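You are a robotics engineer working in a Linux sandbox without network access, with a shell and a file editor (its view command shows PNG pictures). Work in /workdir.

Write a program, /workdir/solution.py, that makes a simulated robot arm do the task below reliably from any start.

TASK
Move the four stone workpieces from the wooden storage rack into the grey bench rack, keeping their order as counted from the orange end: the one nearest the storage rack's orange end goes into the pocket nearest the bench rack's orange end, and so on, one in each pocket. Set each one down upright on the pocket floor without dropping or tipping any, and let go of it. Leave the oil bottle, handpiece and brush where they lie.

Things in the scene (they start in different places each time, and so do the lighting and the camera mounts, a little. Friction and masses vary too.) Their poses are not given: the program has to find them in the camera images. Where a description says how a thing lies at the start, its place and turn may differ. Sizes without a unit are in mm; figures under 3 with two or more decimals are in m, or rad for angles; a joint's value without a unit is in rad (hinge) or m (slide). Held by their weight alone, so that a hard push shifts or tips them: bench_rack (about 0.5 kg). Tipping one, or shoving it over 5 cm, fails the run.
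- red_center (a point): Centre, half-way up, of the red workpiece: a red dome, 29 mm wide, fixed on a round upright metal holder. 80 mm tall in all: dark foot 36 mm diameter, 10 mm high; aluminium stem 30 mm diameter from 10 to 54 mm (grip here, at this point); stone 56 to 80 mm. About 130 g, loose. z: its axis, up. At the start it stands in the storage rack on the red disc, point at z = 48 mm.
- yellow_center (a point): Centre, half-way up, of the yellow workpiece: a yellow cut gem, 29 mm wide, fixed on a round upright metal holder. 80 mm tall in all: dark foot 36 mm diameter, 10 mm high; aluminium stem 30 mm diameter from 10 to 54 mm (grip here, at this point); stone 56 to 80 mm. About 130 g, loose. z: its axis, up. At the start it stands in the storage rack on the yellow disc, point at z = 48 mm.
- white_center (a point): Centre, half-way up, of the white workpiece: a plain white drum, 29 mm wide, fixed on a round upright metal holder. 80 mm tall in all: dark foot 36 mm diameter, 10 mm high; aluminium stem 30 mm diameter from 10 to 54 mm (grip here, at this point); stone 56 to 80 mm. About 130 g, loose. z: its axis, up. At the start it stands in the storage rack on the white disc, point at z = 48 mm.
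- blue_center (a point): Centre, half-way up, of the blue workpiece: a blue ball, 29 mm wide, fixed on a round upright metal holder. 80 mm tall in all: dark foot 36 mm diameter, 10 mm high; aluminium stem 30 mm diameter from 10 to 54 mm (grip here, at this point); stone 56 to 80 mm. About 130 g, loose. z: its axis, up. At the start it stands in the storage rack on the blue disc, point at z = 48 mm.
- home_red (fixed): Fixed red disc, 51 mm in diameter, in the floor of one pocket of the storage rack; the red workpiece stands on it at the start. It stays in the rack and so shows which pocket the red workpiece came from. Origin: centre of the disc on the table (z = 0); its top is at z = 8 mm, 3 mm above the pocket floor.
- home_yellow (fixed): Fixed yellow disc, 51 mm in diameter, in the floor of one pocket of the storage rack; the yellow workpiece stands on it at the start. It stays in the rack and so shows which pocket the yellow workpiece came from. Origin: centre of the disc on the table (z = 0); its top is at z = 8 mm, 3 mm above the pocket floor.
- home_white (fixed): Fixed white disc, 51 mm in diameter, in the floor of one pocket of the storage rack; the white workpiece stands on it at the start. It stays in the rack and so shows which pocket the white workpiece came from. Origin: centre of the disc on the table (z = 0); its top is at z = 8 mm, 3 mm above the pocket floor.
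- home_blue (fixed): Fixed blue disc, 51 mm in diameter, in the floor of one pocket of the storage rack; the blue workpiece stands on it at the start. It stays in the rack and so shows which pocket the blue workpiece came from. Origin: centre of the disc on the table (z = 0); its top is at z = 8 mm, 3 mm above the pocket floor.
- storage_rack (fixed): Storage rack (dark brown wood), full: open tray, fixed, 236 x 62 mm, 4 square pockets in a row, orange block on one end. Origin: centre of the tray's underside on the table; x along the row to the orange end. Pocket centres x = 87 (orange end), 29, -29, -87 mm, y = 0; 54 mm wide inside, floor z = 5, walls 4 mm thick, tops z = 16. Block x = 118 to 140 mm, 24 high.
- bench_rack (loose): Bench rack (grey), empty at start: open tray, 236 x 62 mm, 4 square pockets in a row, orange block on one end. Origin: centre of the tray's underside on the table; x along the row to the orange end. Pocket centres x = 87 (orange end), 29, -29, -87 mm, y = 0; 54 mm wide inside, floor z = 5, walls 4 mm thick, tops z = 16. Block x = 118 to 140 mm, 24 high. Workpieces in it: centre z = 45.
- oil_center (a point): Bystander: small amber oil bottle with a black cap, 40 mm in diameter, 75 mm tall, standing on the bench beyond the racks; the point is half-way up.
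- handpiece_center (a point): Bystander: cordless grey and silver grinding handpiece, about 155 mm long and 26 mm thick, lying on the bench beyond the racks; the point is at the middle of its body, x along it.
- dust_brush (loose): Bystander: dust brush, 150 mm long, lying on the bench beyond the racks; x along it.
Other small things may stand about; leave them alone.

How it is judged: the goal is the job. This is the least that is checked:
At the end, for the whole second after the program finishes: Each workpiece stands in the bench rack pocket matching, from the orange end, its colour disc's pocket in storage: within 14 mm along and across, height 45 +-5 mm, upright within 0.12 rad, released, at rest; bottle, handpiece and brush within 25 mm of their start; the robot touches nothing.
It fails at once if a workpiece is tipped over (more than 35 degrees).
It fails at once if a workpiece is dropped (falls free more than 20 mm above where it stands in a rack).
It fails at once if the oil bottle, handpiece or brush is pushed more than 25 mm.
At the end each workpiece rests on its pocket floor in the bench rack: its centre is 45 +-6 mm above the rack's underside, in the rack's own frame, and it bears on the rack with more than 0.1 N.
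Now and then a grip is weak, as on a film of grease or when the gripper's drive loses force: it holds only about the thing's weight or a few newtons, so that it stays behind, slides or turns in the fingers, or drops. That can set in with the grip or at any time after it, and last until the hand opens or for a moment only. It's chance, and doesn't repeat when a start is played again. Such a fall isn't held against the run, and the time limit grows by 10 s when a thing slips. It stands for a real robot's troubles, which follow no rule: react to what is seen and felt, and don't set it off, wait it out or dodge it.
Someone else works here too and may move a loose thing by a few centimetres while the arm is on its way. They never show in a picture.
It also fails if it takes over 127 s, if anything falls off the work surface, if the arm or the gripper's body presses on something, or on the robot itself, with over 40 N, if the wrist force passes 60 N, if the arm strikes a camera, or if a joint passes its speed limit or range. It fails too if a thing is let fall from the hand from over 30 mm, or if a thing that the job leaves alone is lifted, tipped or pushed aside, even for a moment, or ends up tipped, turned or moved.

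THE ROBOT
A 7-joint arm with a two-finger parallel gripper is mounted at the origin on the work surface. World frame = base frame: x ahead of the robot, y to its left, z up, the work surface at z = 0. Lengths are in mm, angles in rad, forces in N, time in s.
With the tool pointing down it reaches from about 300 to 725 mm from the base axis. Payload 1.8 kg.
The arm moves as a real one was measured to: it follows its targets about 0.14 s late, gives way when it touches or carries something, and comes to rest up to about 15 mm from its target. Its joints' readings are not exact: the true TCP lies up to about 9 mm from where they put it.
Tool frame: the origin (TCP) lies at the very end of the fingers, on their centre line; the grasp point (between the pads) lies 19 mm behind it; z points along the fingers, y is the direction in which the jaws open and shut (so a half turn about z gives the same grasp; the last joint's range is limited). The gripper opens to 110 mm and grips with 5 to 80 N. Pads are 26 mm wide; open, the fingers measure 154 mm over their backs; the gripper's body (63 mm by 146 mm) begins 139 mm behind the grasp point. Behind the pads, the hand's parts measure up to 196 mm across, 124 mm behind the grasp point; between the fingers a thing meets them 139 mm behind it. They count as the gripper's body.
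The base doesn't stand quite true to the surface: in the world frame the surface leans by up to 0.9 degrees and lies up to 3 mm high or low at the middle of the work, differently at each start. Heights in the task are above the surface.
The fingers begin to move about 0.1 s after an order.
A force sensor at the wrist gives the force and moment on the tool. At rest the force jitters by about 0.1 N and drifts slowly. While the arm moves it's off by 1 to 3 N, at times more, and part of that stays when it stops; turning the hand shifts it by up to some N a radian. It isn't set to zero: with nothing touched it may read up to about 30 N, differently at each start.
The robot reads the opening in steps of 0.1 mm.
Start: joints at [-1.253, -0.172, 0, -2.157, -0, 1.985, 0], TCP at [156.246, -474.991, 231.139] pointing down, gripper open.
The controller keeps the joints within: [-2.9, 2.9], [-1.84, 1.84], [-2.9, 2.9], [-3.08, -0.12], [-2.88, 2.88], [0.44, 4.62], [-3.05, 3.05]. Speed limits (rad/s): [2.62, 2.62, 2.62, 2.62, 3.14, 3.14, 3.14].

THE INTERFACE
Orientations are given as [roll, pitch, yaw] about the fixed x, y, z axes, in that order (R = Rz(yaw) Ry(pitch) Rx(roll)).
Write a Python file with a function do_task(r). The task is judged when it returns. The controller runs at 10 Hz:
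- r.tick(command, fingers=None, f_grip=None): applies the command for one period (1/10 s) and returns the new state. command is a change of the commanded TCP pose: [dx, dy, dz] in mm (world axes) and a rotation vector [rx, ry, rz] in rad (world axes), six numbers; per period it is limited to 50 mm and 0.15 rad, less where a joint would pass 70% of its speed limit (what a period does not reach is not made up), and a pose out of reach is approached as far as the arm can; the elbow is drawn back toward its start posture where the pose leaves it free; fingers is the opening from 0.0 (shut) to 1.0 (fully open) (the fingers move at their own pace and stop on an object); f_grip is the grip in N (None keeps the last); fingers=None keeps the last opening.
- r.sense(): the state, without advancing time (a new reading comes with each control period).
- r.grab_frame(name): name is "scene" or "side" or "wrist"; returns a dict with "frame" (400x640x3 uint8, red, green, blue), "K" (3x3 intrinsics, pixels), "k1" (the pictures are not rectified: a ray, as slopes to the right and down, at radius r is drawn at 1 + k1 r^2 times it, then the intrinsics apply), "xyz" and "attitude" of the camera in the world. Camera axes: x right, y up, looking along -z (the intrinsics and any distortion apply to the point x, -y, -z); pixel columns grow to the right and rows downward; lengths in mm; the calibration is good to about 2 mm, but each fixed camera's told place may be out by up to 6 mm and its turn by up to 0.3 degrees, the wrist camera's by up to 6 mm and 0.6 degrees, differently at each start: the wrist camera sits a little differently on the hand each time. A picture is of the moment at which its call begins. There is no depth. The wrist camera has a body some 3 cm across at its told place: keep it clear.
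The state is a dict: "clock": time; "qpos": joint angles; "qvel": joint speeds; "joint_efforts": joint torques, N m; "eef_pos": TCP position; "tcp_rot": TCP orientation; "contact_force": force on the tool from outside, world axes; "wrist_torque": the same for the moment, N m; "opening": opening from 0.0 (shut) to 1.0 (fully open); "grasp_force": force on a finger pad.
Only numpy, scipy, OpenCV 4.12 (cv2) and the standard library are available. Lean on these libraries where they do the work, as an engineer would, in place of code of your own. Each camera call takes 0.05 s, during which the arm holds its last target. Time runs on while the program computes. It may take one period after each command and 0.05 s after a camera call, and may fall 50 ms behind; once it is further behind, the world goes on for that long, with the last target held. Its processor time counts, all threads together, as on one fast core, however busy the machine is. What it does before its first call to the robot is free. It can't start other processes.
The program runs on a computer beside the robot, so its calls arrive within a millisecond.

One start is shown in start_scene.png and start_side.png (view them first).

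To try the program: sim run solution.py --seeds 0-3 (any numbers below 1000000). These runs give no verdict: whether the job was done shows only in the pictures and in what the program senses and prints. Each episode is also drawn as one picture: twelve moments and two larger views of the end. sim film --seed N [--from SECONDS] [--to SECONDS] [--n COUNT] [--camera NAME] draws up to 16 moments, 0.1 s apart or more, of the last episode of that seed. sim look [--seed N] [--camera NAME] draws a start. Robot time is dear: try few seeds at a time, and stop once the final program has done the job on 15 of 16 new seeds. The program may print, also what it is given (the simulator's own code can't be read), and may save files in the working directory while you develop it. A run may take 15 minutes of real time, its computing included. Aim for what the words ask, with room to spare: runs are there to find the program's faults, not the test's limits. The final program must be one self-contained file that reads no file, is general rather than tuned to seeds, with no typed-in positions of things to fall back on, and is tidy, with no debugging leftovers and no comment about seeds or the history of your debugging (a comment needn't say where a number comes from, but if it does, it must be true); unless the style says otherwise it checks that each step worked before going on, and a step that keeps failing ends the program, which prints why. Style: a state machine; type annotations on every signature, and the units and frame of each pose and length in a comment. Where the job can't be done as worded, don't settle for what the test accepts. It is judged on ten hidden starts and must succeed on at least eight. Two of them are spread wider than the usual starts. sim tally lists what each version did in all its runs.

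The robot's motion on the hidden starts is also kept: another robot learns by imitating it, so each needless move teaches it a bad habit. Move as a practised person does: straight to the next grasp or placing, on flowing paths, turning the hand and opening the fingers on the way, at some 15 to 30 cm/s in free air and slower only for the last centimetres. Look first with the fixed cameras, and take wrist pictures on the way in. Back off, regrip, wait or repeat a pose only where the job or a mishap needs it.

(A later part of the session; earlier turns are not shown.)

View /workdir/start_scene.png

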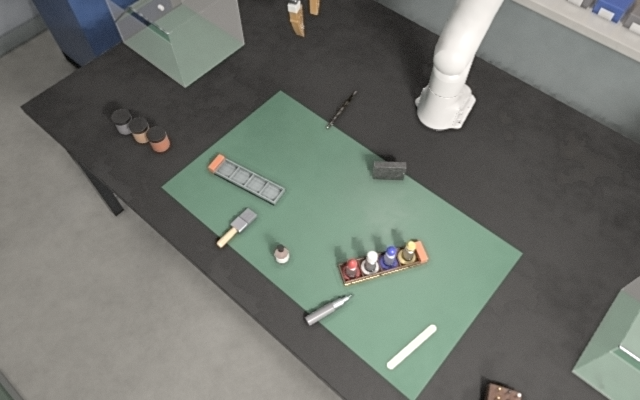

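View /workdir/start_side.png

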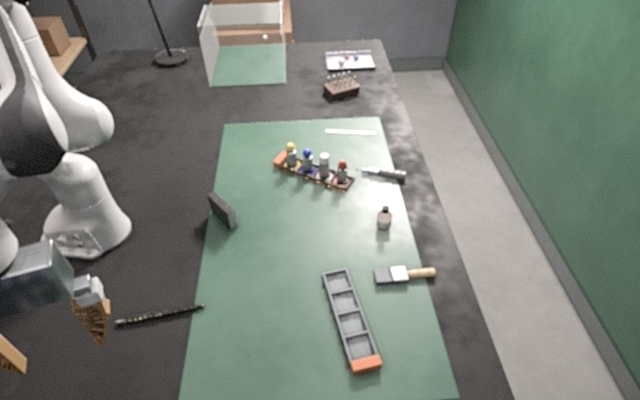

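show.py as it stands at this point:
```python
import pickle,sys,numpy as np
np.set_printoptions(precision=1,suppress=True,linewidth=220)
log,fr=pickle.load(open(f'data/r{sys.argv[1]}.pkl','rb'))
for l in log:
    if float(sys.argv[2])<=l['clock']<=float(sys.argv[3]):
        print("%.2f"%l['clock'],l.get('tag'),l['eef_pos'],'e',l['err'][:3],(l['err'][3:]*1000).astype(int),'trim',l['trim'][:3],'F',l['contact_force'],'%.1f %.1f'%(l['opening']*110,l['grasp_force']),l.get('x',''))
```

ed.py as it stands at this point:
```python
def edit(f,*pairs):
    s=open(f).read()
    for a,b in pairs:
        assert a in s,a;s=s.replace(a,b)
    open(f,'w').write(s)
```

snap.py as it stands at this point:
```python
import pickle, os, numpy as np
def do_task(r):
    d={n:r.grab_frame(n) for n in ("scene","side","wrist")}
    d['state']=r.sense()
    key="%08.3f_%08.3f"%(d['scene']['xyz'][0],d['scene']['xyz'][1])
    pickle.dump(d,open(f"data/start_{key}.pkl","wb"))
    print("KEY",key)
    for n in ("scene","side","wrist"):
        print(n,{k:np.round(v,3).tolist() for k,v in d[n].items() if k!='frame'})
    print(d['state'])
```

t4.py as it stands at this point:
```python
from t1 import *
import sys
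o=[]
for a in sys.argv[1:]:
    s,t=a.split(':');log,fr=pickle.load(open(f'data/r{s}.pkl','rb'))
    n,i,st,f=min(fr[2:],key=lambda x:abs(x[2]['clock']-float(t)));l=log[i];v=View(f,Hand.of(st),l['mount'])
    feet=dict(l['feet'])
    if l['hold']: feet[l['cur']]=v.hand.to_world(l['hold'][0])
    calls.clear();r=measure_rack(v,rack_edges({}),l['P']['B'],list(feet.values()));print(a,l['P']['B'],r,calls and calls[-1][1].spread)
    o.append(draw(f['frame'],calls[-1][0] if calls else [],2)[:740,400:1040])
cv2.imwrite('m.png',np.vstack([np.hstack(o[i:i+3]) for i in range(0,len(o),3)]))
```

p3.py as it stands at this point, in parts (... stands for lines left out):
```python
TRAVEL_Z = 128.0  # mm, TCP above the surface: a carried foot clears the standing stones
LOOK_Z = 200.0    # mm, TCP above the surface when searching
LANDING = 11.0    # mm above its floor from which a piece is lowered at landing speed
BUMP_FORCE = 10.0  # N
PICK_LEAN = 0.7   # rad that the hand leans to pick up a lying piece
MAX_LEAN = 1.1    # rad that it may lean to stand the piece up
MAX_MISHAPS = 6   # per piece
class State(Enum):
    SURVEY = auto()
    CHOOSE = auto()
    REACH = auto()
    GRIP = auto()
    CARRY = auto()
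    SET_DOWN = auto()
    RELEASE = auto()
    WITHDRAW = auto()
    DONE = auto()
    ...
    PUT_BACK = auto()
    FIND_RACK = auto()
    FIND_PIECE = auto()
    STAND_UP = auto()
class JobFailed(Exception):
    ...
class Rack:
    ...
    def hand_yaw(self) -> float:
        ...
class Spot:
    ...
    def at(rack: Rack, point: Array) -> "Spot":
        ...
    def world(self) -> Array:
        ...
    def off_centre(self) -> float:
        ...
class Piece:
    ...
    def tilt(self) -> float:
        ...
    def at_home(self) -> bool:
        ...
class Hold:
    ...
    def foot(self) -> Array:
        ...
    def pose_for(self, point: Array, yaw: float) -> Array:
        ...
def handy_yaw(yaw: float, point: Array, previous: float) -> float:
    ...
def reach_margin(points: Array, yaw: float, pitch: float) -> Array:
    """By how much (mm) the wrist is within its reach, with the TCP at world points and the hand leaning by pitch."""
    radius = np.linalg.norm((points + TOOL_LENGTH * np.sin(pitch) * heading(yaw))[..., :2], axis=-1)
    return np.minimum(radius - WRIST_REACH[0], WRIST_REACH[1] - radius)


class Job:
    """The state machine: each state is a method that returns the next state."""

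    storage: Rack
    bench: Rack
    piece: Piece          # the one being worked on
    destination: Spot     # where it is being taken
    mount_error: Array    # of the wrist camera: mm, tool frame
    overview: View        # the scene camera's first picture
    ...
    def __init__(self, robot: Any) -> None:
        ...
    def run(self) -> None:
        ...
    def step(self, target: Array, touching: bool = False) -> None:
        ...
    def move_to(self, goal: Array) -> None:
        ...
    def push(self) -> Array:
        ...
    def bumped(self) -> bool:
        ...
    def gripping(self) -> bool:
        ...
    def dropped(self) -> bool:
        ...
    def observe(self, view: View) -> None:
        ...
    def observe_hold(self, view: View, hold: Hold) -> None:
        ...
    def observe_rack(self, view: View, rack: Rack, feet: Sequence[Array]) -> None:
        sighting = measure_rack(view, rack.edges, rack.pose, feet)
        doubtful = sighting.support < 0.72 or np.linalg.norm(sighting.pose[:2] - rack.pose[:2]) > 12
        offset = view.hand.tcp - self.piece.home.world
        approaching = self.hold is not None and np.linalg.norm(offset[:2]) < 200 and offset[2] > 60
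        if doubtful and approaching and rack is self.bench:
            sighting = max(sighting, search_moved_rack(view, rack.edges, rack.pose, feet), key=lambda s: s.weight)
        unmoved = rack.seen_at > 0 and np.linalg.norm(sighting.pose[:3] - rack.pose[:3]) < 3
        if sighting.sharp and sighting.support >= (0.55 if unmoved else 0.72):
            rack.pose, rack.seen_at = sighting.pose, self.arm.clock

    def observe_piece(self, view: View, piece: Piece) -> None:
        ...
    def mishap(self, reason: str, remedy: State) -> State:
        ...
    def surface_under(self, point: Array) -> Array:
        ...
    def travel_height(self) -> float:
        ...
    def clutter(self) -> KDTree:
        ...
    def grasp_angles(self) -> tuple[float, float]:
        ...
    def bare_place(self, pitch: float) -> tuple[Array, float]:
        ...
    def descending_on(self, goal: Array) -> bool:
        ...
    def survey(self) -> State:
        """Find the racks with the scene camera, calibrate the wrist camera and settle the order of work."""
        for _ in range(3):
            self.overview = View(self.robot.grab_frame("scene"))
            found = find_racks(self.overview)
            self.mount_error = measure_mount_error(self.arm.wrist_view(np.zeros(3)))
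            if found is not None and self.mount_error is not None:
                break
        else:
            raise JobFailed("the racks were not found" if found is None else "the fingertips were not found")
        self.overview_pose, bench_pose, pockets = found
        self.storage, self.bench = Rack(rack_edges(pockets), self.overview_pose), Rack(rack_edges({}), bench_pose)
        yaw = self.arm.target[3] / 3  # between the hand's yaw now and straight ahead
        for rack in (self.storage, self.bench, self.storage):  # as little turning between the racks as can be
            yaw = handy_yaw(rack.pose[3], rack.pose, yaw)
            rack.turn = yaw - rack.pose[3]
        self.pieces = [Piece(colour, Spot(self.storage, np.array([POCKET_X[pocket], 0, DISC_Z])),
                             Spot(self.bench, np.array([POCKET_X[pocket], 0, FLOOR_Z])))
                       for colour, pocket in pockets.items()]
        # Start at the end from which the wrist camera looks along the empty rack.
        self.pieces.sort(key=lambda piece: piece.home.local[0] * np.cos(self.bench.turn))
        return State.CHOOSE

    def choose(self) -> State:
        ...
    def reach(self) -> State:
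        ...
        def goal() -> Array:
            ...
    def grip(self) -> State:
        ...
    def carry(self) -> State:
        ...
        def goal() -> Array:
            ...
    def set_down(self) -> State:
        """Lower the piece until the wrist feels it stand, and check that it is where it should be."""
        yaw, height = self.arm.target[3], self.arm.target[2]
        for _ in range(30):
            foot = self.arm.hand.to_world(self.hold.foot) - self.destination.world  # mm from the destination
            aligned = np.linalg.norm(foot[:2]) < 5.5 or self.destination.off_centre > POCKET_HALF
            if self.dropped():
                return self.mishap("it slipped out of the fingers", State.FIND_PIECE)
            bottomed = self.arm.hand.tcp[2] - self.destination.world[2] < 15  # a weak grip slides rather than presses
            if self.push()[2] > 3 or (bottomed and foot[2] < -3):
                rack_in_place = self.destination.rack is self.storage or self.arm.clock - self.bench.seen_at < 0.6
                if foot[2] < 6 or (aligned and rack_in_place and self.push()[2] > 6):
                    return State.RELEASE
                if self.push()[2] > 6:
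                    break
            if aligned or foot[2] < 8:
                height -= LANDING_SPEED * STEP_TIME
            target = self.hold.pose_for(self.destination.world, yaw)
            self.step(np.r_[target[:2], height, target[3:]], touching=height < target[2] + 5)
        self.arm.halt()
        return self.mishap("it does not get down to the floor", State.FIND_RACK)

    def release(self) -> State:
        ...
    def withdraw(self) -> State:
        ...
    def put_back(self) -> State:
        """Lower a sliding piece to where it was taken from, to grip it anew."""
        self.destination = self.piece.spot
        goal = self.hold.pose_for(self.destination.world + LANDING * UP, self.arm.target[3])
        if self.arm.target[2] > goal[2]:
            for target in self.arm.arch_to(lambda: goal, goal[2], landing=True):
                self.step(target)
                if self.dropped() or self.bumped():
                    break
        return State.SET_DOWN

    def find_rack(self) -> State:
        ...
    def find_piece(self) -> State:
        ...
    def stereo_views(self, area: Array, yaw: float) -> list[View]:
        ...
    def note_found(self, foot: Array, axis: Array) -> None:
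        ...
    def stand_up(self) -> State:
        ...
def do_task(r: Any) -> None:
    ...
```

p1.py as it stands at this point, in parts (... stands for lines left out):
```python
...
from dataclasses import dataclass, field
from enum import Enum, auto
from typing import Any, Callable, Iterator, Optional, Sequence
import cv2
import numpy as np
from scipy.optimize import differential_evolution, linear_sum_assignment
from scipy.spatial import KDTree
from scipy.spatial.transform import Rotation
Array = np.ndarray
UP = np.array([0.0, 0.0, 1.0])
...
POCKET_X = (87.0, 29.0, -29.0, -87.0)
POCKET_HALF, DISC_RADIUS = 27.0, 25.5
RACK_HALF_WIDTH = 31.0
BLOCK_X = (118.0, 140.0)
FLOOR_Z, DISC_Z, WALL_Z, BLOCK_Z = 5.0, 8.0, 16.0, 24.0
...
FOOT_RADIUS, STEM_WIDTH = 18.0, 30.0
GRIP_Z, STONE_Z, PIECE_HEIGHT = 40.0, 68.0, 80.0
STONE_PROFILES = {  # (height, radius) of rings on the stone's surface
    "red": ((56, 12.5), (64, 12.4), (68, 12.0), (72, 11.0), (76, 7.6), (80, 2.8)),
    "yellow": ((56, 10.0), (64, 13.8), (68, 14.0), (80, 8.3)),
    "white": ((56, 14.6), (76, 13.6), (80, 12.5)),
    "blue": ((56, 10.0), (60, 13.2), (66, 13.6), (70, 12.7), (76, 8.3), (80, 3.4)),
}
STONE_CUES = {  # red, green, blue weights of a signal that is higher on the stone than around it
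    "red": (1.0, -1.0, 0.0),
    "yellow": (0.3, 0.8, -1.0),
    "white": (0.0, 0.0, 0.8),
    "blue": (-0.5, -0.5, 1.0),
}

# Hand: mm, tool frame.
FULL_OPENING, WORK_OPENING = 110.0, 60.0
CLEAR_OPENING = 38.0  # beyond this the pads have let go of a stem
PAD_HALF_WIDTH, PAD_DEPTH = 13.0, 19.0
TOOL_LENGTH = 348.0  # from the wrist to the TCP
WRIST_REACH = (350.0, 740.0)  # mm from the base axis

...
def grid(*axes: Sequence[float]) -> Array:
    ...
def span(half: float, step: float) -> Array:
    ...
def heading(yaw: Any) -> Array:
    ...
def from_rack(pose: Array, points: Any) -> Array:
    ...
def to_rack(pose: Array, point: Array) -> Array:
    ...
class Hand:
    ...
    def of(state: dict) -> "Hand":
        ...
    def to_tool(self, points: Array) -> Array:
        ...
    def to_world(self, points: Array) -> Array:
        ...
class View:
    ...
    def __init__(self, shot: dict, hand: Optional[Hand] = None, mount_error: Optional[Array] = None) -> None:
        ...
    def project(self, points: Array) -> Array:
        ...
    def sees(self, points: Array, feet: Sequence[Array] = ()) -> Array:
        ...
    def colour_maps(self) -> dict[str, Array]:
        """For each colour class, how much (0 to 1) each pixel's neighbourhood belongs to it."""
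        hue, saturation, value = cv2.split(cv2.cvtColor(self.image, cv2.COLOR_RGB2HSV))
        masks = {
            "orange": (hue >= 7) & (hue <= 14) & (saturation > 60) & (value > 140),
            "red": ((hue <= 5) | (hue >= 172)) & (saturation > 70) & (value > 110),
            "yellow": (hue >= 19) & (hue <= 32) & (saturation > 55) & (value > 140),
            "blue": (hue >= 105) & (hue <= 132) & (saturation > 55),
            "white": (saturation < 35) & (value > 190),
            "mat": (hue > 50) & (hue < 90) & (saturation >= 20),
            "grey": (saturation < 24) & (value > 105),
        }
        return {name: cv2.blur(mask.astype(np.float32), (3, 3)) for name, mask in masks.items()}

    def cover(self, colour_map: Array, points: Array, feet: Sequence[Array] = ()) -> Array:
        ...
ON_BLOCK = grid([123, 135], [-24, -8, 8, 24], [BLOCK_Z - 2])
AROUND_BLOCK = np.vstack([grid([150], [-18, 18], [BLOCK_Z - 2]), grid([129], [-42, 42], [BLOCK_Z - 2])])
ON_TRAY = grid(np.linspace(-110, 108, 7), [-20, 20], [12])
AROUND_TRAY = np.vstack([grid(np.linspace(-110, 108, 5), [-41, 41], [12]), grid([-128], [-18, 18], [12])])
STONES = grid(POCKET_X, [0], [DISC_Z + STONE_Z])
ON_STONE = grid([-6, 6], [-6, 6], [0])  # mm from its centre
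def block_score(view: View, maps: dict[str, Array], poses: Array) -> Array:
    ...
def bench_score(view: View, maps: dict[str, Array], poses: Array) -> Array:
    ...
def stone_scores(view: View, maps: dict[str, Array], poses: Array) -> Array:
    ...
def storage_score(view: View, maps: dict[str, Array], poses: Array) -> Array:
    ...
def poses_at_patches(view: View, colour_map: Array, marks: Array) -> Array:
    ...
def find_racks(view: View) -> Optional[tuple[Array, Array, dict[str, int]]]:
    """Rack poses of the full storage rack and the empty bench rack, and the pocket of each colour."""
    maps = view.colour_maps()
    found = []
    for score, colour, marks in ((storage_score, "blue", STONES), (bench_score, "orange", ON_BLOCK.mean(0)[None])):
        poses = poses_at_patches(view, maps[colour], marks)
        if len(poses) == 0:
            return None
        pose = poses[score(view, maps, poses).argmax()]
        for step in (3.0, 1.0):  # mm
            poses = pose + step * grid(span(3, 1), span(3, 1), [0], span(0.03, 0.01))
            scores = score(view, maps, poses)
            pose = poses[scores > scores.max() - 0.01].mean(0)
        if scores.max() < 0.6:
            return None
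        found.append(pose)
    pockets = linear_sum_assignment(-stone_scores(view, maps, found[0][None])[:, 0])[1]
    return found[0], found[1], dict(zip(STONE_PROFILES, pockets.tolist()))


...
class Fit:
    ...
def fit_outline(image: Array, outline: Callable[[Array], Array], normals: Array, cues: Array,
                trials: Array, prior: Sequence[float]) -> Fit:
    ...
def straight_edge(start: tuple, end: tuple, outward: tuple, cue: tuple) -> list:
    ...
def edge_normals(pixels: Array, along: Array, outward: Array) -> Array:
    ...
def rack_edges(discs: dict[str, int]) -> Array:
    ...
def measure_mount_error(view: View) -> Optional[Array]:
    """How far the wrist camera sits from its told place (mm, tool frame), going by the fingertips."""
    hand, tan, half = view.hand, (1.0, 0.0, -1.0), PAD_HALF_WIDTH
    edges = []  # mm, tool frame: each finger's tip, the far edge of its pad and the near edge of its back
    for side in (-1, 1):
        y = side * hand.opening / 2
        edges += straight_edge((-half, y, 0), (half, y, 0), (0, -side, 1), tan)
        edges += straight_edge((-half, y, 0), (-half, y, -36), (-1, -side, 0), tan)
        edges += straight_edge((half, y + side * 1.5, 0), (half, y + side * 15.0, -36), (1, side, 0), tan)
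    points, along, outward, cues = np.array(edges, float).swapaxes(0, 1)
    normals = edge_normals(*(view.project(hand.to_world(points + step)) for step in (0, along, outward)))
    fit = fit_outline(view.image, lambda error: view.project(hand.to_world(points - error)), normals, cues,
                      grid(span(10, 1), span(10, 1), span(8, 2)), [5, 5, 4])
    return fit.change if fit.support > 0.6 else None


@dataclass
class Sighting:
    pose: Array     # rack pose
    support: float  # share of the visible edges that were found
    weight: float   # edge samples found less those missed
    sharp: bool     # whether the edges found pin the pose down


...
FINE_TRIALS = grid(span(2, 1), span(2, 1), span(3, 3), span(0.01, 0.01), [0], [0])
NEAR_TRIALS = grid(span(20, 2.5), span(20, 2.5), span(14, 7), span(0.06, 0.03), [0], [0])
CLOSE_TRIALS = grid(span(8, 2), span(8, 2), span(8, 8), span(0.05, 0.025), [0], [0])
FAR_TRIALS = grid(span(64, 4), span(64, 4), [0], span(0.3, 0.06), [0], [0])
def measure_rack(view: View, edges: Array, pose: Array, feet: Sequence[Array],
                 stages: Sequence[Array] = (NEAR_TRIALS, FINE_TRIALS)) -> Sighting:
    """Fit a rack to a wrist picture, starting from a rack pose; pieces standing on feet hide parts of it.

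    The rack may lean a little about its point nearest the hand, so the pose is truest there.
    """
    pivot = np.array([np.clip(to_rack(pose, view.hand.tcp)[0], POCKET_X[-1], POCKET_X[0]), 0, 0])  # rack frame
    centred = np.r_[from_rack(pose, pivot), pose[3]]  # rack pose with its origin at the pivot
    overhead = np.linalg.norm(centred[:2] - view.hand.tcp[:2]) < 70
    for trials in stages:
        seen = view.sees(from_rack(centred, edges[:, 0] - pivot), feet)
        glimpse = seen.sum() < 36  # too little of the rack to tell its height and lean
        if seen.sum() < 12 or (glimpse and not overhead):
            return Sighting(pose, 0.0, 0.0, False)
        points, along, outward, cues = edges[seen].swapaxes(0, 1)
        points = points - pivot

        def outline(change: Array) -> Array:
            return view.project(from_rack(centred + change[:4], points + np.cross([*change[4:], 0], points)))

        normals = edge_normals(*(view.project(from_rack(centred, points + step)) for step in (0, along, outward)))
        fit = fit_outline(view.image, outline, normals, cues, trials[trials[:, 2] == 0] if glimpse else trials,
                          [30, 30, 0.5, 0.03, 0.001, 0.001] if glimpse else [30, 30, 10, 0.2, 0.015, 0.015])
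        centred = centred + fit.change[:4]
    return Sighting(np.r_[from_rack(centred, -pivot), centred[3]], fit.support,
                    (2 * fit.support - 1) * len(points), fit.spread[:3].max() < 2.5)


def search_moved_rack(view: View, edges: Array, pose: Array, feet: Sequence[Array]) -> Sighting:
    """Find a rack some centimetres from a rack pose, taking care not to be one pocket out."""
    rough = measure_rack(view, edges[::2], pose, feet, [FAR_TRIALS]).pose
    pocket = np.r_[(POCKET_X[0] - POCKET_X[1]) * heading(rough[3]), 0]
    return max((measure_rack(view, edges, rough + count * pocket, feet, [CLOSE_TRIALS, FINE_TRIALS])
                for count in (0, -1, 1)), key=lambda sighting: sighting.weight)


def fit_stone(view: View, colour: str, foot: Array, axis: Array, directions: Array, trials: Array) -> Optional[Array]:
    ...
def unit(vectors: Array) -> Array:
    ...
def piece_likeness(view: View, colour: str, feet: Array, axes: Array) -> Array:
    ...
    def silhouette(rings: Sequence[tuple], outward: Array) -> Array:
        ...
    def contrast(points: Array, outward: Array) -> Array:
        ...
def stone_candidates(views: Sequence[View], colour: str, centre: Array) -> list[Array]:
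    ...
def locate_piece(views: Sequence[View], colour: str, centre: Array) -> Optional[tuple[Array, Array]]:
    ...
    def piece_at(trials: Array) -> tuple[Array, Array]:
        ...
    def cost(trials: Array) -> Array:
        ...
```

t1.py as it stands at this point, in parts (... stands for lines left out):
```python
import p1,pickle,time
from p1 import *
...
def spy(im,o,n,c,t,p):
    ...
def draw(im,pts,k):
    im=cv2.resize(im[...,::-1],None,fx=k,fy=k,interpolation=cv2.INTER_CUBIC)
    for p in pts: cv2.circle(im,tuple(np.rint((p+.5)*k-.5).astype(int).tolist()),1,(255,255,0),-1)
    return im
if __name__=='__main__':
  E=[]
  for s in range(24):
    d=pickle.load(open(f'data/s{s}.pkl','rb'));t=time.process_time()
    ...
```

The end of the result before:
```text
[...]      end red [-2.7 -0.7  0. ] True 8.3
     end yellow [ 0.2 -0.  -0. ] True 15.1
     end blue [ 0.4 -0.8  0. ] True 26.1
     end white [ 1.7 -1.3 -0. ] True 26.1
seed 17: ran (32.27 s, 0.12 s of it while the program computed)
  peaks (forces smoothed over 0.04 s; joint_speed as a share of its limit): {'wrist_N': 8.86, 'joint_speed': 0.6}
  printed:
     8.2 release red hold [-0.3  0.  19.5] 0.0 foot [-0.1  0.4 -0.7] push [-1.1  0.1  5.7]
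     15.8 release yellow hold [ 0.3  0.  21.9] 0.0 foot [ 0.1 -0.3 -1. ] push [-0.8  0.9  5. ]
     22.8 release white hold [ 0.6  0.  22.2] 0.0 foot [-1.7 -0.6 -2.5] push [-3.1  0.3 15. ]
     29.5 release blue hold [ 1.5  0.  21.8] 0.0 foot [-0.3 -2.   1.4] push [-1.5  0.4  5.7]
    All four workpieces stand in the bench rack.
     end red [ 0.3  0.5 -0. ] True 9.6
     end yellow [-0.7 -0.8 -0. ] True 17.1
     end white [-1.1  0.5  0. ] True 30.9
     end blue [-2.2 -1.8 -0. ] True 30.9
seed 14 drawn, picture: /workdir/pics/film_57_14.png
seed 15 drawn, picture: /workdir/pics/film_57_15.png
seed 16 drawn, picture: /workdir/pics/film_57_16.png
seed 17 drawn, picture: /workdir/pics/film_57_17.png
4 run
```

```bash
cd /workdir; python3 show.py 4 27.5 29.8| sed 's/ e \[.*F / F /'; python3 - <<'E'
import pickle,numpy as np
np.set_printoptions(precision=2,suppress=True)
for s,a,b in ((4,21,30),(15,6.5,9.5)):
  log=pickle.load(open(f'data/r{s}.pkl','rb'))[0];p=None
  for l in log:
    if 'P' in l and a<l['clock']<b and (p is None or (p!=l['P']['B']).any()): p=l['P']['B'];print(round(l['clock'],1),p,l['x'])
E
python3 show.py 15 26.5 29.5| sed 's/ e \[.*F / F /'
```

```text
27.55 carry [566.1 -12.7 120.2] F [-3.9 -0.3 -1.9] 27.4 30.0 b[-0.   0.9] B 0.69/10 far 0.57/1 B 0.73/11 B 0.20/-36
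27.70 carry [560.7 -31.3 108.1] F [-5.  -0.8 -2.6] 27.4 30.0 
27.80 carry [557.8 -35.8  96.7] F [-5.2 -0.3 -1.4] 27.4 30.0 b[0.6 1.3] B 1.00/34
27.95 carry [556.1 -37.   73.5] F [-4.7 -0.1 -3. ] 27.4 30.0 
28.05 carry [556.8 -37.3  58.7] F [-4.8  0.5 -4.9] 27.4 30.0 b[0.9 1.5] B 0.78/18
28.20 set_down [558.  -37.9  42.2] F [-5.   0.2 -4.8] 27.4 30.0 
28.30 set_down [558.4 -38.3  37.6] F [-4.6 -0.9 -3.7] 27.4 30.0 b[0.4 1.6] B 0.77/16
28.45 set_down [559.3 -38.7  36.6] F [-4.1 -0.  -2.9] 27.4 30.0 
28.55 set_down [559.4 -38.8  35.7] F [-4.4 -0.2 -2.7] 27.4 30.0 b[1.2 1.7] B 0.57/3
28.70 set_down [558.1 -38.5  30.9] F [-4.7 -0.6 -2.6] 27.4 30.0 
28.80 set_down [557.4 -38.1  26.4] F [-4.4 -0.1 -4.1] 27.4 30.0 b[1.  1.9] B 0.71/12
28.95 release [558.3 -38.4  26.1] F [-5.  -0.   0.5] 27.4 30.0 
29.05 release [558.3 -38.7  26. ] F [-4.5 -0.2 -1.4] 50.7 0.0 B 0.73/15 b[2.4 2.9]
29.20 move_to [558.2 -39.5  26. ] F [-4.5 -0.1 -1.5] 59.6 0.0 
29.30 move_to [558.4 -39.5  26.2] F [-4.5 -1.  -1.9] 59.9 0.0 B 0.67/12 b[-0.6  0.1]
29.45 move_to [559.5 -38.9  31.7] F [-4.1  0.2 -2.5] 60.0 0.0 
29.55 move_to [559.1 -38.2  42.7] F [-4.3 -0.9 -3.6] 60.0 0.0 B 0.78/23 b[ 0.1 -0.1]
29.70 move_to [560.9 -37.   70.9] F [-2.4 -0.1 -1.1] 60.0 0.0 
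29.80 move_to [561.5 -36.3  90.2] F [-2.4 -1.6 -1.3] 60.0 0.0 B 0.96/44 b[ 0.  -0.1]
21.1 [ 519.34 -116.64    5.19    4.25] w[ 0.5 -0.2] B 0.97/60
21.3 [ 519.43 -116.65    5.85    4.25] w[ 0.6 -0.2] B 0.94/53
21.6 [ 519.41 -116.72    5.58    4.25] w[ 0.5 -0.2] B 0.85/44
21.8 [ 519.34 -116.74    5.65    4.25] w[ 0.  -0.3] B 0.87/46
22.1 [ 519.44 -116.75    5.73    4.25] B 0.91/52 w[0.4 1.6]
22.3 [ 519.3  -116.65    5.47    4.25] B 0.90/58
22.6 [ 519.45 -116.73    5.88    4.25] B 0.89/57
22.8 [ 519.39 -116.72    5.14    4.25] B 1.00/79
23.1 [ 519.48 -116.28    5.87    4.25] B 0.97/71
23.3 [ 519.73 -115.91    5.78    4.25] S 0.88/86 B 0.80/30
27.6 [ 520.9  -115.57    5.81    4.26] b[-0.   0.9] B 0.69/10 far 0.57/1 B 0.73/11 B 0.20/-36
27.8 [ 520.42 -116.17    5.88    4.26] b[0.6 1.3] B 1.00/34
28.1 [ 520.44 -116.4     5.99    4.26] b[0.9 1.5] B 0.78/18
28.3 [ 519.85 -116.38    6.1     4.25] b[0.4 1.6] B 0.77/16
28.6 [ 519.03 -115.77    6.19    4.24] b[1.2 1.7] B 0.57/3
28.8 [ 518.53 -116.05    6.29    4.24] b[1.  1.9] B 0.71/12
29.1 [ 517.56 -115.59    6.24    4.23] B 0.73/15 b[2.4 2.9]
29.3 [ 519.73 -116.94    5.24    4.25] B 0.67/12 b[-0.6  0.1]
29.6 [ 519.6  -116.38    6.12    4.25] B 0.78/23 b[ 0.1 -0.1]
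29.8 [ 519.73 -116.07    6.39    4.25] B 0.96/44 b[ 0.  -0.1]
6.5 [ 518.56 -318.92   -7.85    5.33] 
6.6 [ 511.08 -324.24   -4.62    5.31] w[0.4 1.6] B 0.82/78
7.2 [ 512.85 -323.72   -6.28    5.31] w[0.4 1.6] B 1.00/104
7.4 [ 513.11 -323.91   -7.12    5.31] w[0.4 1.5] B 0.99/92
7.7 [ 512.79 -324.11   -4.19    5.31] w[0.3 1.5] B 1.00/86
7.9 [ 512.71 -324.14   -3.51    5.31] w[0.5 1.5] B 0.99/83
8.2 [ 512.59 -324.19   -4.21    5.31] w[0.3 1.4] B 1.00/77
8.4 [ 512.49 -324.19   -3.15    5.31] B 1.00/76
8.7 [ 512.63 -324.09   -2.63    5.31] B 0.94/80
8.9 [ 512.71 -324.     -1.64    5.31] B 0.97/90
9.2 [ 512.98 -323.49   -0.86    5.31] B 0.98/97
9.4 [ 513.2  -321.71   -1.95    5.31] B 0.99/105
26.57 reach [452.2 127.2  28.3] F [-1.7 -1.2  1.8] 60.0 0.0 S 0.89/115 y[-0.1 -0. ]
26.72 grip [453.3 127.3  28.5] F [-1.4 -1.1  1.9] 60.0 0.0 
26.82 grip [453.4 127.5  28.5] F [-1.2 -1.   2.4] 34.2 0.0 S 0.90/108
26.97 carry [453.3 127.5  28.4] F [-1.9 -0.8  4.5] 27.4 30.0 
27.07 carry [453.5 127.5  28.6] F [-2.  -0.6  1. ] 28.1 9.3 yNone
27.22 put_back [453.9 127.   32.2] F [-1.7 -0.8  2.7] 28.6 5.0 
27.32 put_back [454.1 126.7  34.7] F [-2.2 -0.9  2.4] 28.6 5.0 yNone
27.47 set_down [454.2 126.4  36.3] F [-1.6 -0.6  2. ] 28.5 5.0 
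27.57 set_down [454.3 126.2  36.3] F [-1.7 -0.4  2. ] 28.5 5.0 yNone
27.72 set_down [454.1 126.1  36. ] F [-1.6 -0.7  3. ] 28.5 5.0 
27.82 set_down [453.4 125.9  34. ] F [-1.4 -1.2  3.4] 28.6 5.0 yNone
27.97 set_down [453.1 125.9  28.6] F [-2.1 -1.3  3.1] 28.8 5.0 
28.07 set_down [453.6 126.1  24.7] F [-1.7 -1.2  2.6] 28.8 5.0 yNone
28.22 release [454.  126.3  19.8] F [-1.7 -1.2  4.9] 28.9 5.8 
28.32 release [454.  126.5  19.9] F [-1.3 -1.1  2. ] 51.6 0.0 S 0.90/110 y[ 0.2 -1.4]
28.47 reach [453.8 127.3  19.9] F [-1.3 -1.2  2.1] 59.6 0.0 
28.57 reach [454.1 127.3  20.4] F [-1.7 -0.6  2.1] 59.9 0.0 S 0.91/119 y[ 0.2 -0.1]
28.72 reach [455.6 126.8  22.5] F [-2.  -0.9  2.4] 60.0 0.0 
28.82 reach [455.9 126.1  24.5] F [-1.8 -0.9  1.7] 60.0 0.0 S 0.88/116 y[-0.3 -0.1]
28.97 grip [456.1 125.4  27.4] F [-1.6 -1.2  1.9] 60.0 0.0 
29.07 grip [456.4 125.3  28.1] F [-1.8 -1.1  2.2] 34.2 0.0 S 0.96/124
29.22 carry [456.3 125.3  28.2] F [-1.6 -1.3  0.7] 26.7 30.0 
29.32 carry [454.5 124.5  28.9] F [-2.1 -0.7 -0.8] 26.6 30.0 yNone
29.47 carry [452.6 123.2  36.2] F [-1.6 -2.1 -0.1] 26.6 30.0
```

```bash
cd /workdir; python3 - <<'E'
from ed import edit
edit('p3.py',
("""            bottomed = self.arm.hand.tcp[2] - self.destination.world[2] < 15  # a weak grip slides rather than presses
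            if self.push()[2] > 3 or (bottomed and foot[2] < -3):
""","""            room = self.arm.hand.tcp[2] - self.destination.world[2]  # mm under the fingertips
            gave_way = room < 9 or (room < 17 and (self.push()[2] > 1.8 or not self.gripping()))  # a weak grip
            if self.push()[2] > 3 or gave_way:
"""),
("""        goal = self.hold.pose_for(self.destination.world + LANDING * UP, self.arm.target[3])
""","""        if self.arm.hand.to_world(self.hold.gripped_foot)[2] < self.destination.world[2] + 2:
            return State.RELEASE
        goal = self.hold.pose_for(self.destination.world + LANDING * UP, self.arm.target[3])
"""),
("""        for _ in range(3):
            self.overview = View(self.robot.grab_frame("scene"))""","""        for camera in ("scene", "scene", "side"):
            self.overview = View(self.robot.grab_frame(camera))"""),
("Find the racks with the scene camera,","Find the racks with a fixed camera,"),("# the scene camera's first picture","# the fixed camera's picture in which the racks were found"))
edit('p1.py',("scores.max() < 0.6","scores.max() < 0.52"))
E
cat p1.py p2.py p3.py > solution.py; cat > t5.py <<'E'
from solution import *
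import pickle,time,collections
rng=np.random.default_rng(0)
C=collections.Counter()
for s in range(24):
    d=pickle.load(open(f'data/s{s}.pkl','rb'));ref=find_racks(View(d['scene']));m0=measure_mount_error(View(d['wrist'],Hand.of(d['state']),np.zeros(3)))
    for name,cam,g in (('side','side',1),('dark.8','scene',.8),('dark.68','scene',.68),('bright','scene',1.2),('warm','scene',[1.05,1,.94]),('cool','scene',[.95,1,1.05])):
        t=lambda f:dict(f,frame=np.clip(f['frame']*np.array(g),0,255).astype('u1'))
        r=find_racks(View(t(d[cam])));m=measure_mount_error(View(t(d['wrist']),Hand.of(d['state']),np.zeros(3)))
        C[name,'none' if r is None else 'ok' if r[2]==ref[2] and all(np.hypot(*(a-b)[:2])<18 and np.cos(a[3]-b[3])>.995 for a,b in zip(r[:2],ref[:2])) else 'WRONG']+=1
        if m is None or np.abs(m-m0).max()>1.5:C[name,'mount']+=1
print(sorted(C.items()))
class R: sense=lambda s:d['state']
res=[];T=[]
for s in (4,7,14,15,16,17):
    log,fr=pickle.load(open(f'data/r{s}.pkl','rb'))
    for c in STONE_PROFILES:
        F=[(log[i],st,f) for n,i,st,f in fr[2:] if log[i].get('tag')=='carry' and log[i]['cur']==c][-5:]
        l=F[-1][0];true=l['P']['B'];home=np.array([POCKET_X[l['order'][c]],0,5])
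        for k in range(4):
            j=Job(R());dist=rng.uniform(20,55);j.bench=Rack(rack_edges({}),true+np.r_[dist*heading(rng.uniform(0,6.3)),rng.uniform(-.15,.15)],0,1.)
            j.pieces=[Piece(cc,Spot(j.bench,to_rack(true,ft)),Spot(j.bench,home)) for cc,ft in l['feet'].items() if cc==c or abs(to_rack(true,ft)[1])<12 and abs(to_rack(true,ft)[0])<100]
            j.piece=[p for p in j.pieces if p.colour==c][0];j.hold=Hold(*l['hold'][:2],0)
            for l_,st,f in F:
                j.arm.state=st;t=time.process_time();j.observe(View(f,Hand.of(st),l['mount']));T.append(time.process_time()-t)
            e=np.hypot(*(j.piece.home.world-from_rack(true,home))[:2]);res.append('unseen' if j.bench.seen_at==1 else 'ok' if e<4 else 'WRONG')
            if res[-1]!='ok':print(s,c,home[0],round(dist),res[-1],round(e))
print(collections.Counter(res),np.percentile(T,[50,90,100]))
E
OPENBLAS_NUM_THREADS=1 python3 t5.py
```

```text
[(('bright', 'WRONG'), 3), (('bright', 'none'), 1), (('bright', 'ok'), 20), (('cool', 'WRONG'), 1), (('cool', 'mount'), 1), (('cool', 'none'), 16), (('cool', 'ok'), 7), (('dark.68', 'WRONG'), 1), (('dark.68', 'mount'), 4), (('dark.68', 'none'), 3), (('dark.68', 'ok'), 20), (('dark.8', 'ok'), 24), (('side', 'WRONG'), 7), (('side', 'none'), 6), (('side', 'ok'), 11), (('warm', 'mount'), 3), (('warm', 'none'), 15), (('warm', 'ok'), 9)]
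4 red 87.0 41 WRONG 58
4 blue -87.0 33 WRONG 18
7 yellow -87.0 34 unseen 28
7 yellow -87.0 40 unseen 41
14 white -29.0 51 WRONG 58
15 red -29.0 34 WRONG 58
15 white -87.0 55 WRONG 58
15 white -87.0 54 WRONG 58
16 white -87.0 51 unseen 45
16 white -87.0 42 unseen 50
17 blue 87.0 54 unseen 59
Counter({'ok': 85, 'WRONG': 6, 'unseen': 5}) [0.01169975 0.03328956 0.09502865]
```

```bash
cd /workdir; python3 - <<'E'
from ed import edit
edit('p1.py',
("""        hue, saturation, value = cv2.split(cv2.cvtColor(self.image, cv2.COLOR_RGB2HSV))
""","""        mat = cv2.inRange(cv2.cvtColor(self.image, cv2.COLOR_RGB2HSV), (40, 30, 60), (95, 255, 255)) > 0
        gains = MAT_COLOUR / np.median(self.image[mat][::7], axis=0) if mat.mean() > 0.05 else np.ones(3)
        if self.hand is not None:  # the wrist camera's exposure is left as it is
            gains /= gains.mean()
        hue, saturation, value = cv2.split(cv2.cvtColor(cv2.transform(self.image, np.diag(gains)), cv2.COLOR_RGB2HSV))
"""),("(value > 105)","(value > 120)"),
("# Hand: mm, tool frame.","MAT_COLOUR = np.array([124.0, 158.0, 135.0])  # red, green, blue to which pictures are balanced\n\n# Hand: mm, tool frame."),
("""    sharp: bool     # whether the edges found pin the pose down
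""","""    sharp: bool     # whether the edges found pin the pose down
    glimpse: bool   # whether too little of the rack was in view to tell its height and lean
"""),("0.0, 0.0, False)","0.0, 0.0, False, True)"),("max() < 2.5)","max() < 2.5, glimpse)"),("  # too little of the rack to tell its height and lean",""),
('''    pocket = np.r_[(POCKET_X[0] - POCKET_X[1]) * heading(rough[3]), 0]
    return max((measure_rack(view, edges, rough + count * pocket, feet, [CLOSE_TRIALS, FINE_TRIALS])
                for count in (0, -1, 1)), key=lambda sighting: sighting.weight)
''','''    return measure_rack(view, edges, rough, feet, [CLOSE_TRIALS, FINE_TRIALS])


def settle_pocket(view: View, edges: Array, sighting: Sighting, feet: Sequence[Array]) -> Sighting:
    """The pockets look alike, so move a sighting along by one pocket if that fits clearly better."""
    pocket = np.r_[(POCKET_X[0] - POCKET_X[1]) * heading(sighting.pose[3]), 0]
    rival = max((measure_rack(view, edges, sighting.pose + step, feet, [FINE_TRIALS]) for step in (pocket, -pocket)),
                key=lambda other: other.weight)
    return rival if rival.weight > sighting.weight + 8 else sighting
'''),(", taking care not to be one pocket out",""))
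edit('p3.py',("""        for camera in ("scene", "scene", "side"):
            self.overview = View(self.robot.grab_frame(camera))""","""        for _ in range(3):
            self.overview = View(self.robot.grab_frame("scene"))"""),("with a fixed camera,","with the scene camera,"),("the fixed camera's","the scene camera's"),
("""        unmoved = rack.seen_at > 0 and np.linalg.norm(sighting.pose[:3] - rack.pose[:3]) < 3
        if sighting.sharp and sighting.support >= (0.55 if unmoved else 0.72):
""","""        if rack is self.bench and sighting.weight > 0:
            sighting = settle_pocket(view, rack.edges, sighting, feet)
        unmoved = rack.seen_at > 0 and np.linalg.norm(sighting.pose[:3] - rack.pose[:3]) < 5
        convincing = sighting.support >= 0.72 and not sighting.glimpse
        if sighting.sharp and (convincing or (unmoved and sighting.support > 0.6)):
"""))
E
cat p1.py p2.py p3.py > solution.py; sed -i "s/('side','side',1),//" t5.py; OPENBLAS_NUM_THREADS=1 python3 t5.py; python3 t1.py 2>/dev/null | head -1; python3 - <<'E'
from t1 import *
o=[]
for s in range(24):
    d=pickle.load(open(f'data/s{s}.pkl','rb'));measure_mount_error(View(d['wrist'],Hand.of(d['state']),np.zeros(3)));o.append(calls[-1][1].support)
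print(np.array(o))
E
```

```text
[(('bright', 'WRONG'), 1), (('bright', 'none'), 10), (('bright', 'ok'), 13), (('cool', 'mount'), 1), (('cool', 'none'), 1), (('cool', 'ok'), 23), (('dark.68', 'mount'), 4), (('dark.68', 'ok'), 24), (('dark.8', 'ok'), 24), (('warm', 'WRONG'), 1), (('warm', 'mount'), 3), (('warm', 'none'), 2), (('warm', 'ok'), 21)]
4 blue -87.0 37 unseen 26
4 blue -87.0 33 unseen 30
4 blue -87.0 41 unseen 38
4 blue -87.0 51 unseen 52
7 yellow -87.0 34 unseen 28
7 yellow -87.0 40 unseen 41
7 yellow -87.0 27 unseen 25
7 yellow -87.0 24 unseen 13
7 white 87.0 35 WRONG 58
7 white 87.0 35 WRONG 58
7 white 87.0 53 WRONG 58
7 white 87.0 37 WRONG 58
14 red -87.0 25 unseen 35
14 red -87.0 49 unseen 56
14 red -87.0 48 unseen 42
14 red -87.0 39 unseen 28
16 white -87.0 51 unseen 45
16 white -87.0 47 unseen 43
16 white -87.0 23 unseen 32
16 white -87.0 42 unseen 50
17 blue 87.0 54 unseen 59
Counter({'ok': 75, 'unseen': 17, 'WRONG': 4}) [0.01437299 0.02794246 0.07764654]
[1.14 0.87 0.99] [2.27 2.21 2.49]
[0.85 0.92 0.92 0.88 0.88 0.96 0.92 0.88 0.85 0.88 0.96 0.92 0.96 0.96 0.92 0.92 0.92 0.96 0.92 0.77 0.92 0.96 1.   0.88]
```

```bash
cd /workdir; cat > t6.py <<'E'
from solution import *
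import pickle
np.set_printoptions(precision=2,suppress=True,linewidth=200)
for s in (4,7,14,15,16,17):
  log,fr=pickle.load(open(f'data/r{s}.pkl','rb'))
  for n,i,st,f in fr[2:]:
    l=log[i];v=View(f,Hand.of(st),l['mount']);feet=dict(l['feet']);e=rack_edges({})
    if l['hold']: feet[l['cur']]=v.hand.to_world(l['hold'][0])
    feet=list(feet.values());a=measure_rack(v,e,l['P']['B'],feet)
    if a.weight>0:
        p=np.r_[58*heading(a.pose[3]),0];r=[measure_rack(v,e,a.pose+k*p,feet,[FINE_TRIALS]) for k in (1,-1)]
        if max(x.weight for x in r)>a.weight or (s==7 and st['clock']<7.2): print(s,round(st['clock'],1),l['tag'],st['eef_pos'][2].round(),[(round(x.support,2),round(x.weight)) for x in [a]+r])
for g in (1,1.1,1.2,[1.05,1,.94],[.95,1,1.05]):
  o=[]
  for s in range(24):
    d=pickle.load(open(f'data/s{s}.pkl','rb'));S,B,_=find_racks(View(d['scene']))
    v=View(dict(d['scene'],frame=np.clip(d['scene']['frame']*np.array(g),0,255).astype('u1')));m=v.colour_maps()
    o.append([block_score(v,m,S[None])[0],*stone_scores(v,m,S[None]).max(-1)[:,0],block_score(v,m,B[None])[0],v.cover(m['grey'],from_rack(B,ON_TRAY)),-v.cover(m['grey'],from_rack(B,AROUND_TRAY))])
  print(g,np.min(o,0),np.mean(o,0))
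E
OPENBLAS_NUM_THREADS=1 python3 t6.py
```

```text
4 6.8 carry 89.0 [(0.98, 91), (0.98, 93), (0.88, 72)]
4 7.0 carry 55.0 [(0.96, 81), (0.96, 87), (0.89, 70)]
4 7.3 set_down 38.0 [(0.93, 74), (0.94, 82), (0.86, 63)]
4 7.5 set_down 33.0 [(0.91, 64), (0.92, 72), (0.85, 55)]
4 7.8 release 31.0 [(0.99, 76), (0.99, 84), (0.85, 55)]
4 8.1 reach 31.0 [(0.88, 67), (0.89, 74), (0.81, 51)]
4 8.3 reach 35.0 [(0.98, 94), (0.95, 95), (0.82, 57)]
7 5.5 carry 125.0 [(1.0, 63), (1.0, 29), (0.59, 17)]
7 5.8 carry 131.0 [(0.94, 82), (1.0, 62), (0.69, 45)]
7 6.0 carry 125.0 [(0.97, 114), (0.97, 83), (0.92, 94)]
7 6.3 carry 93.0 [(0.97, 89), (0.97, 91), (0.85, 68)]
7 6.5 carry 57.0 [(0.99, 87), (1.0, 97), (0.82, 58)]
7 6.8 set_down 39.0 [(0.95, 71), (0.95, 79), (0.82, 52)]
7 7.0 set_down 34.0 [(0.97, 75), (0.98, 83), (0.84, 54)]
7 7.3 release 33.0 [(0.99, 77), (0.99, 85), (0.85, 55)]
7 7.5 reach 32.0 [(0.96, 83), (0.94, 86), (0.84, 53)]
7 7.8 reach 36.0 [(0.96, 91), (0.94, 94), (0.83, 59)]
14 6.3 carry 61.0 [(0.99, 90), (0.99, 94), (0.85, 65)]
14 6.5 set_down 38.0 [(0.93, 76), (0.94, 82), (0.82, 56)]
14 6.8 set_down 30.0 [(0.99, 84), (0.99, 92), (0.87, 65)]
14 7.0 set_down 26.0 [(0.99, 84), (0.99, 92), (0.87, 65)]
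14 7.3 release 26.0 [(0.9, 76), (0.89, 81), (0.85, 61)]
14 7.5 reach 26.0 [(0.93, 82), (0.92, 87), (0.84, 61)]
15 7.7 set_down 30.0 [(1.0, 86), (1.0, 88), (0.99, 78)]
15 7.9 set_down 25.0 [(0.99, 83), (1.0, 88), (0.99, 75)]
15 8.2 set_down 18.0 [(1.0, 77), (1.0, 80), (1.0, 77)]
15 8.4 release 17.0 [(1.0, 76), (1.0, 80), (1.0, 76)]
15 15.7 release 19.0 [(0.96, 76), (0.99, 79), (0.68, 27)]
15 16.0 reach 19.0 [(0.96, 75), (0.95, 77), (0.77, 43)]
15 16.2 reach 37.0 [(0.99, 91), (0.99, 99), (0.74, 41)]
16 6.3 carry 63.0 [(0.91, 76), (0.93, 82), (0.78, 53)]
16 6.5 set_down 36.0 [(0.99, 85), (0.99, 93), (0.85, 61)]
16 6.8 set_down 32.0 [(1.0, 86), (1.0, 94), (0.86, 63)]
16 7.0 set_down 28.0 [(1.0, 86), (1.0, 94), (0.86, 63)]
16 7.3 release 28.0 [(0.98, 86), (0.95, 90), (0.83, 58)]
16 7.5 reach 28.0 [(0.96, 91), (0.93, 91), (0.82, 57)]
17 7.0 carry 129.0 [(0.98, 104), (0.98, 108), (0.81, 63)]
17 7.8 set_down 34.0 [(0.94, 68), (0.96, 74), (0.94, 68)]
17 8.1 set_down 26.0 [(0.97, 66), (1.0, 72), (0.97, 66)]
17 8.3 release 24.0 [(0.96, 63), (0.97, 68), (0.96, 63)]
17 16.1 reach 26.0 [(0.99, 79), (0.99, 80), (0.74, 39)]
17 16.4 reach 30.0 [(0.98, 85), (0.98, 89), (0.77, 43)]
1 [ 0.    0.42  0.61  0.72  0.78  0.51  0.73 -0.06] [ 0.61  0.81  0.92  0.92  0.96  0.87  0.89 -0.01]
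1.1 [ 0.    0.36  0.22  0.72  0.78  0.08  0.65 -0.06] [ 0.47  0.8   0.58  0.92  0.96  0.72  0.88 -0.01]
1.2 [ 0.    0.36  0.06  0.    0.78  0.01  0.68 -0.05] [ 0.31  0.75  0.37  0.85  0.95  0.39  0.89 -0.01]
[1.05, 1, 0.94] [ 0.    0.39  0.33  0.75  0.78  0.06  0.67 -0.06] [ 0.53  0.79  0.71  0.92  0.96  0.76  0.88 -0.01]
[0.95, 1, 1.05] [ 0.    0.36  0.56  0.75  0.78  0.21  0.43 -0.05] [ 0.59  0.78  0.89  0.93  0.96  0.82  0.84 -0.01]
```

```bash
cd /workdir; python3 - <<'E'
from ed import edit
edit('p1.py',("if rival.weight > sighting.weight + 8 else","if rival.weight > sighting.weight and rival.support > sighting.support + 0.1 else"),
("(hue >= 7) & (hue <= 14) & (saturation > 60) & (value > 140)","(hue >= 6) & (hue <= 19) & (saturation > 50) & (value > 140)"),
("(hue >= 19) & (hue <= 32) & (saturation > 55)","(hue >= 19) & (hue <= 36) & (saturation > 45)"))
E
sim run snap.py --seeds 100-123 > snap.log; python3 - <<'E'
import re,os
for s,k in re.findall(r'seed (\d+):.*?KEY (\S+)',open('snap.log').read(),re.S): os.rename(f'data/start_{k}.pkl',f'data/s{s}.pkl')
E
cat p1.py p2.py p3.py > solution.py; export OPENBLAS_NUM_THREADS=1; python3 t5.py | grep -v unseen\ ; cat > t7.py <<'E'
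from solution import *
import pickle
np.set_printoptions(precision=2,suppress=True,linewidth=200)
o=[];ims=[]
for s in [*range(24),*range(100,124)]:
    d=pickle.load(open(f'data/s{s}.pkl','rb'));v=View(d['scene']);S,B,order=find_racks(v);m=v.colour_maps()
    assert measure_mount_error(View(d['wrist'],Hand.of(d['state']),np.zeros(3))) is not None
    o.append([s,*block_score(v,m,np.array([S,S+[0,0,0,np.pi]])),storage_score(v,m,S[None])[0],bench_score(v,m,B[None])[0]])
    g=grid(np.arange(-60,60),np.arange(-160,170),[20])[:,[1,0,2]].reshape(120,330,3)
    im=cv2.remap(v.image,np.float32(v.project(from_rack(S,g))),None,2)[...,::-1].copy()
    cv2.putText(im,f"{s} "+''.join(c[0] for c in sorted(order,key=order.get)[::-1]),(2,14),0,.5,(0,0,0),1);ims.append(im)
o=np.array(o);print(o[np.argsort(o[:,1]-o[:,2])[:6]],o.min(0),o.max(0))
cv2.imwrite('m.png',np.vstack([np.hstack(ims[i:i+6]) for i in range(0,48,6)]))
E
python3 t7.py
```

View /workdir/m.png

```text
[(('bright', 'WRONG'), 1), (('bright', 'none'), 4), (('bright', 'ok'), 19), (('cool', 'mount'), 1), (('cool', 'ok'), 24), (('dark.68', 'mount'), 4), (('dark.68', 'ok'), 24), (('dark.8', 'ok'), 24), (('warm', 'mount'), 3), (('warm', 'ok'), 24)]
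4 red 87.0 41 WRONG 58
15 white -87.0 55 WRONG 58
15 white -87.0 51 WRONG 58
15 white -87.0 54 WRONG 58
Counter({'ok': 72, 'unseen': 20, 'WRONG': 4}) [0.01438493 0.02880995 0.06371984]
[[100.     0.39   0.     0.76   0.88]
 [ 12.     0.42   0.     0.81   0.99]
 [ 10.     0.42   0.     0.81   0.85]
 [ 19.     0.44   0.     0.83   0.88]
 [ 21.     0.44   0.     0.83   0.92]
 [  0.     0.47   0.     0.85   0.87]] [0.   0.39 0.   0.76 0.77] [123.     1.     0.12   0.99   1.  ]
```

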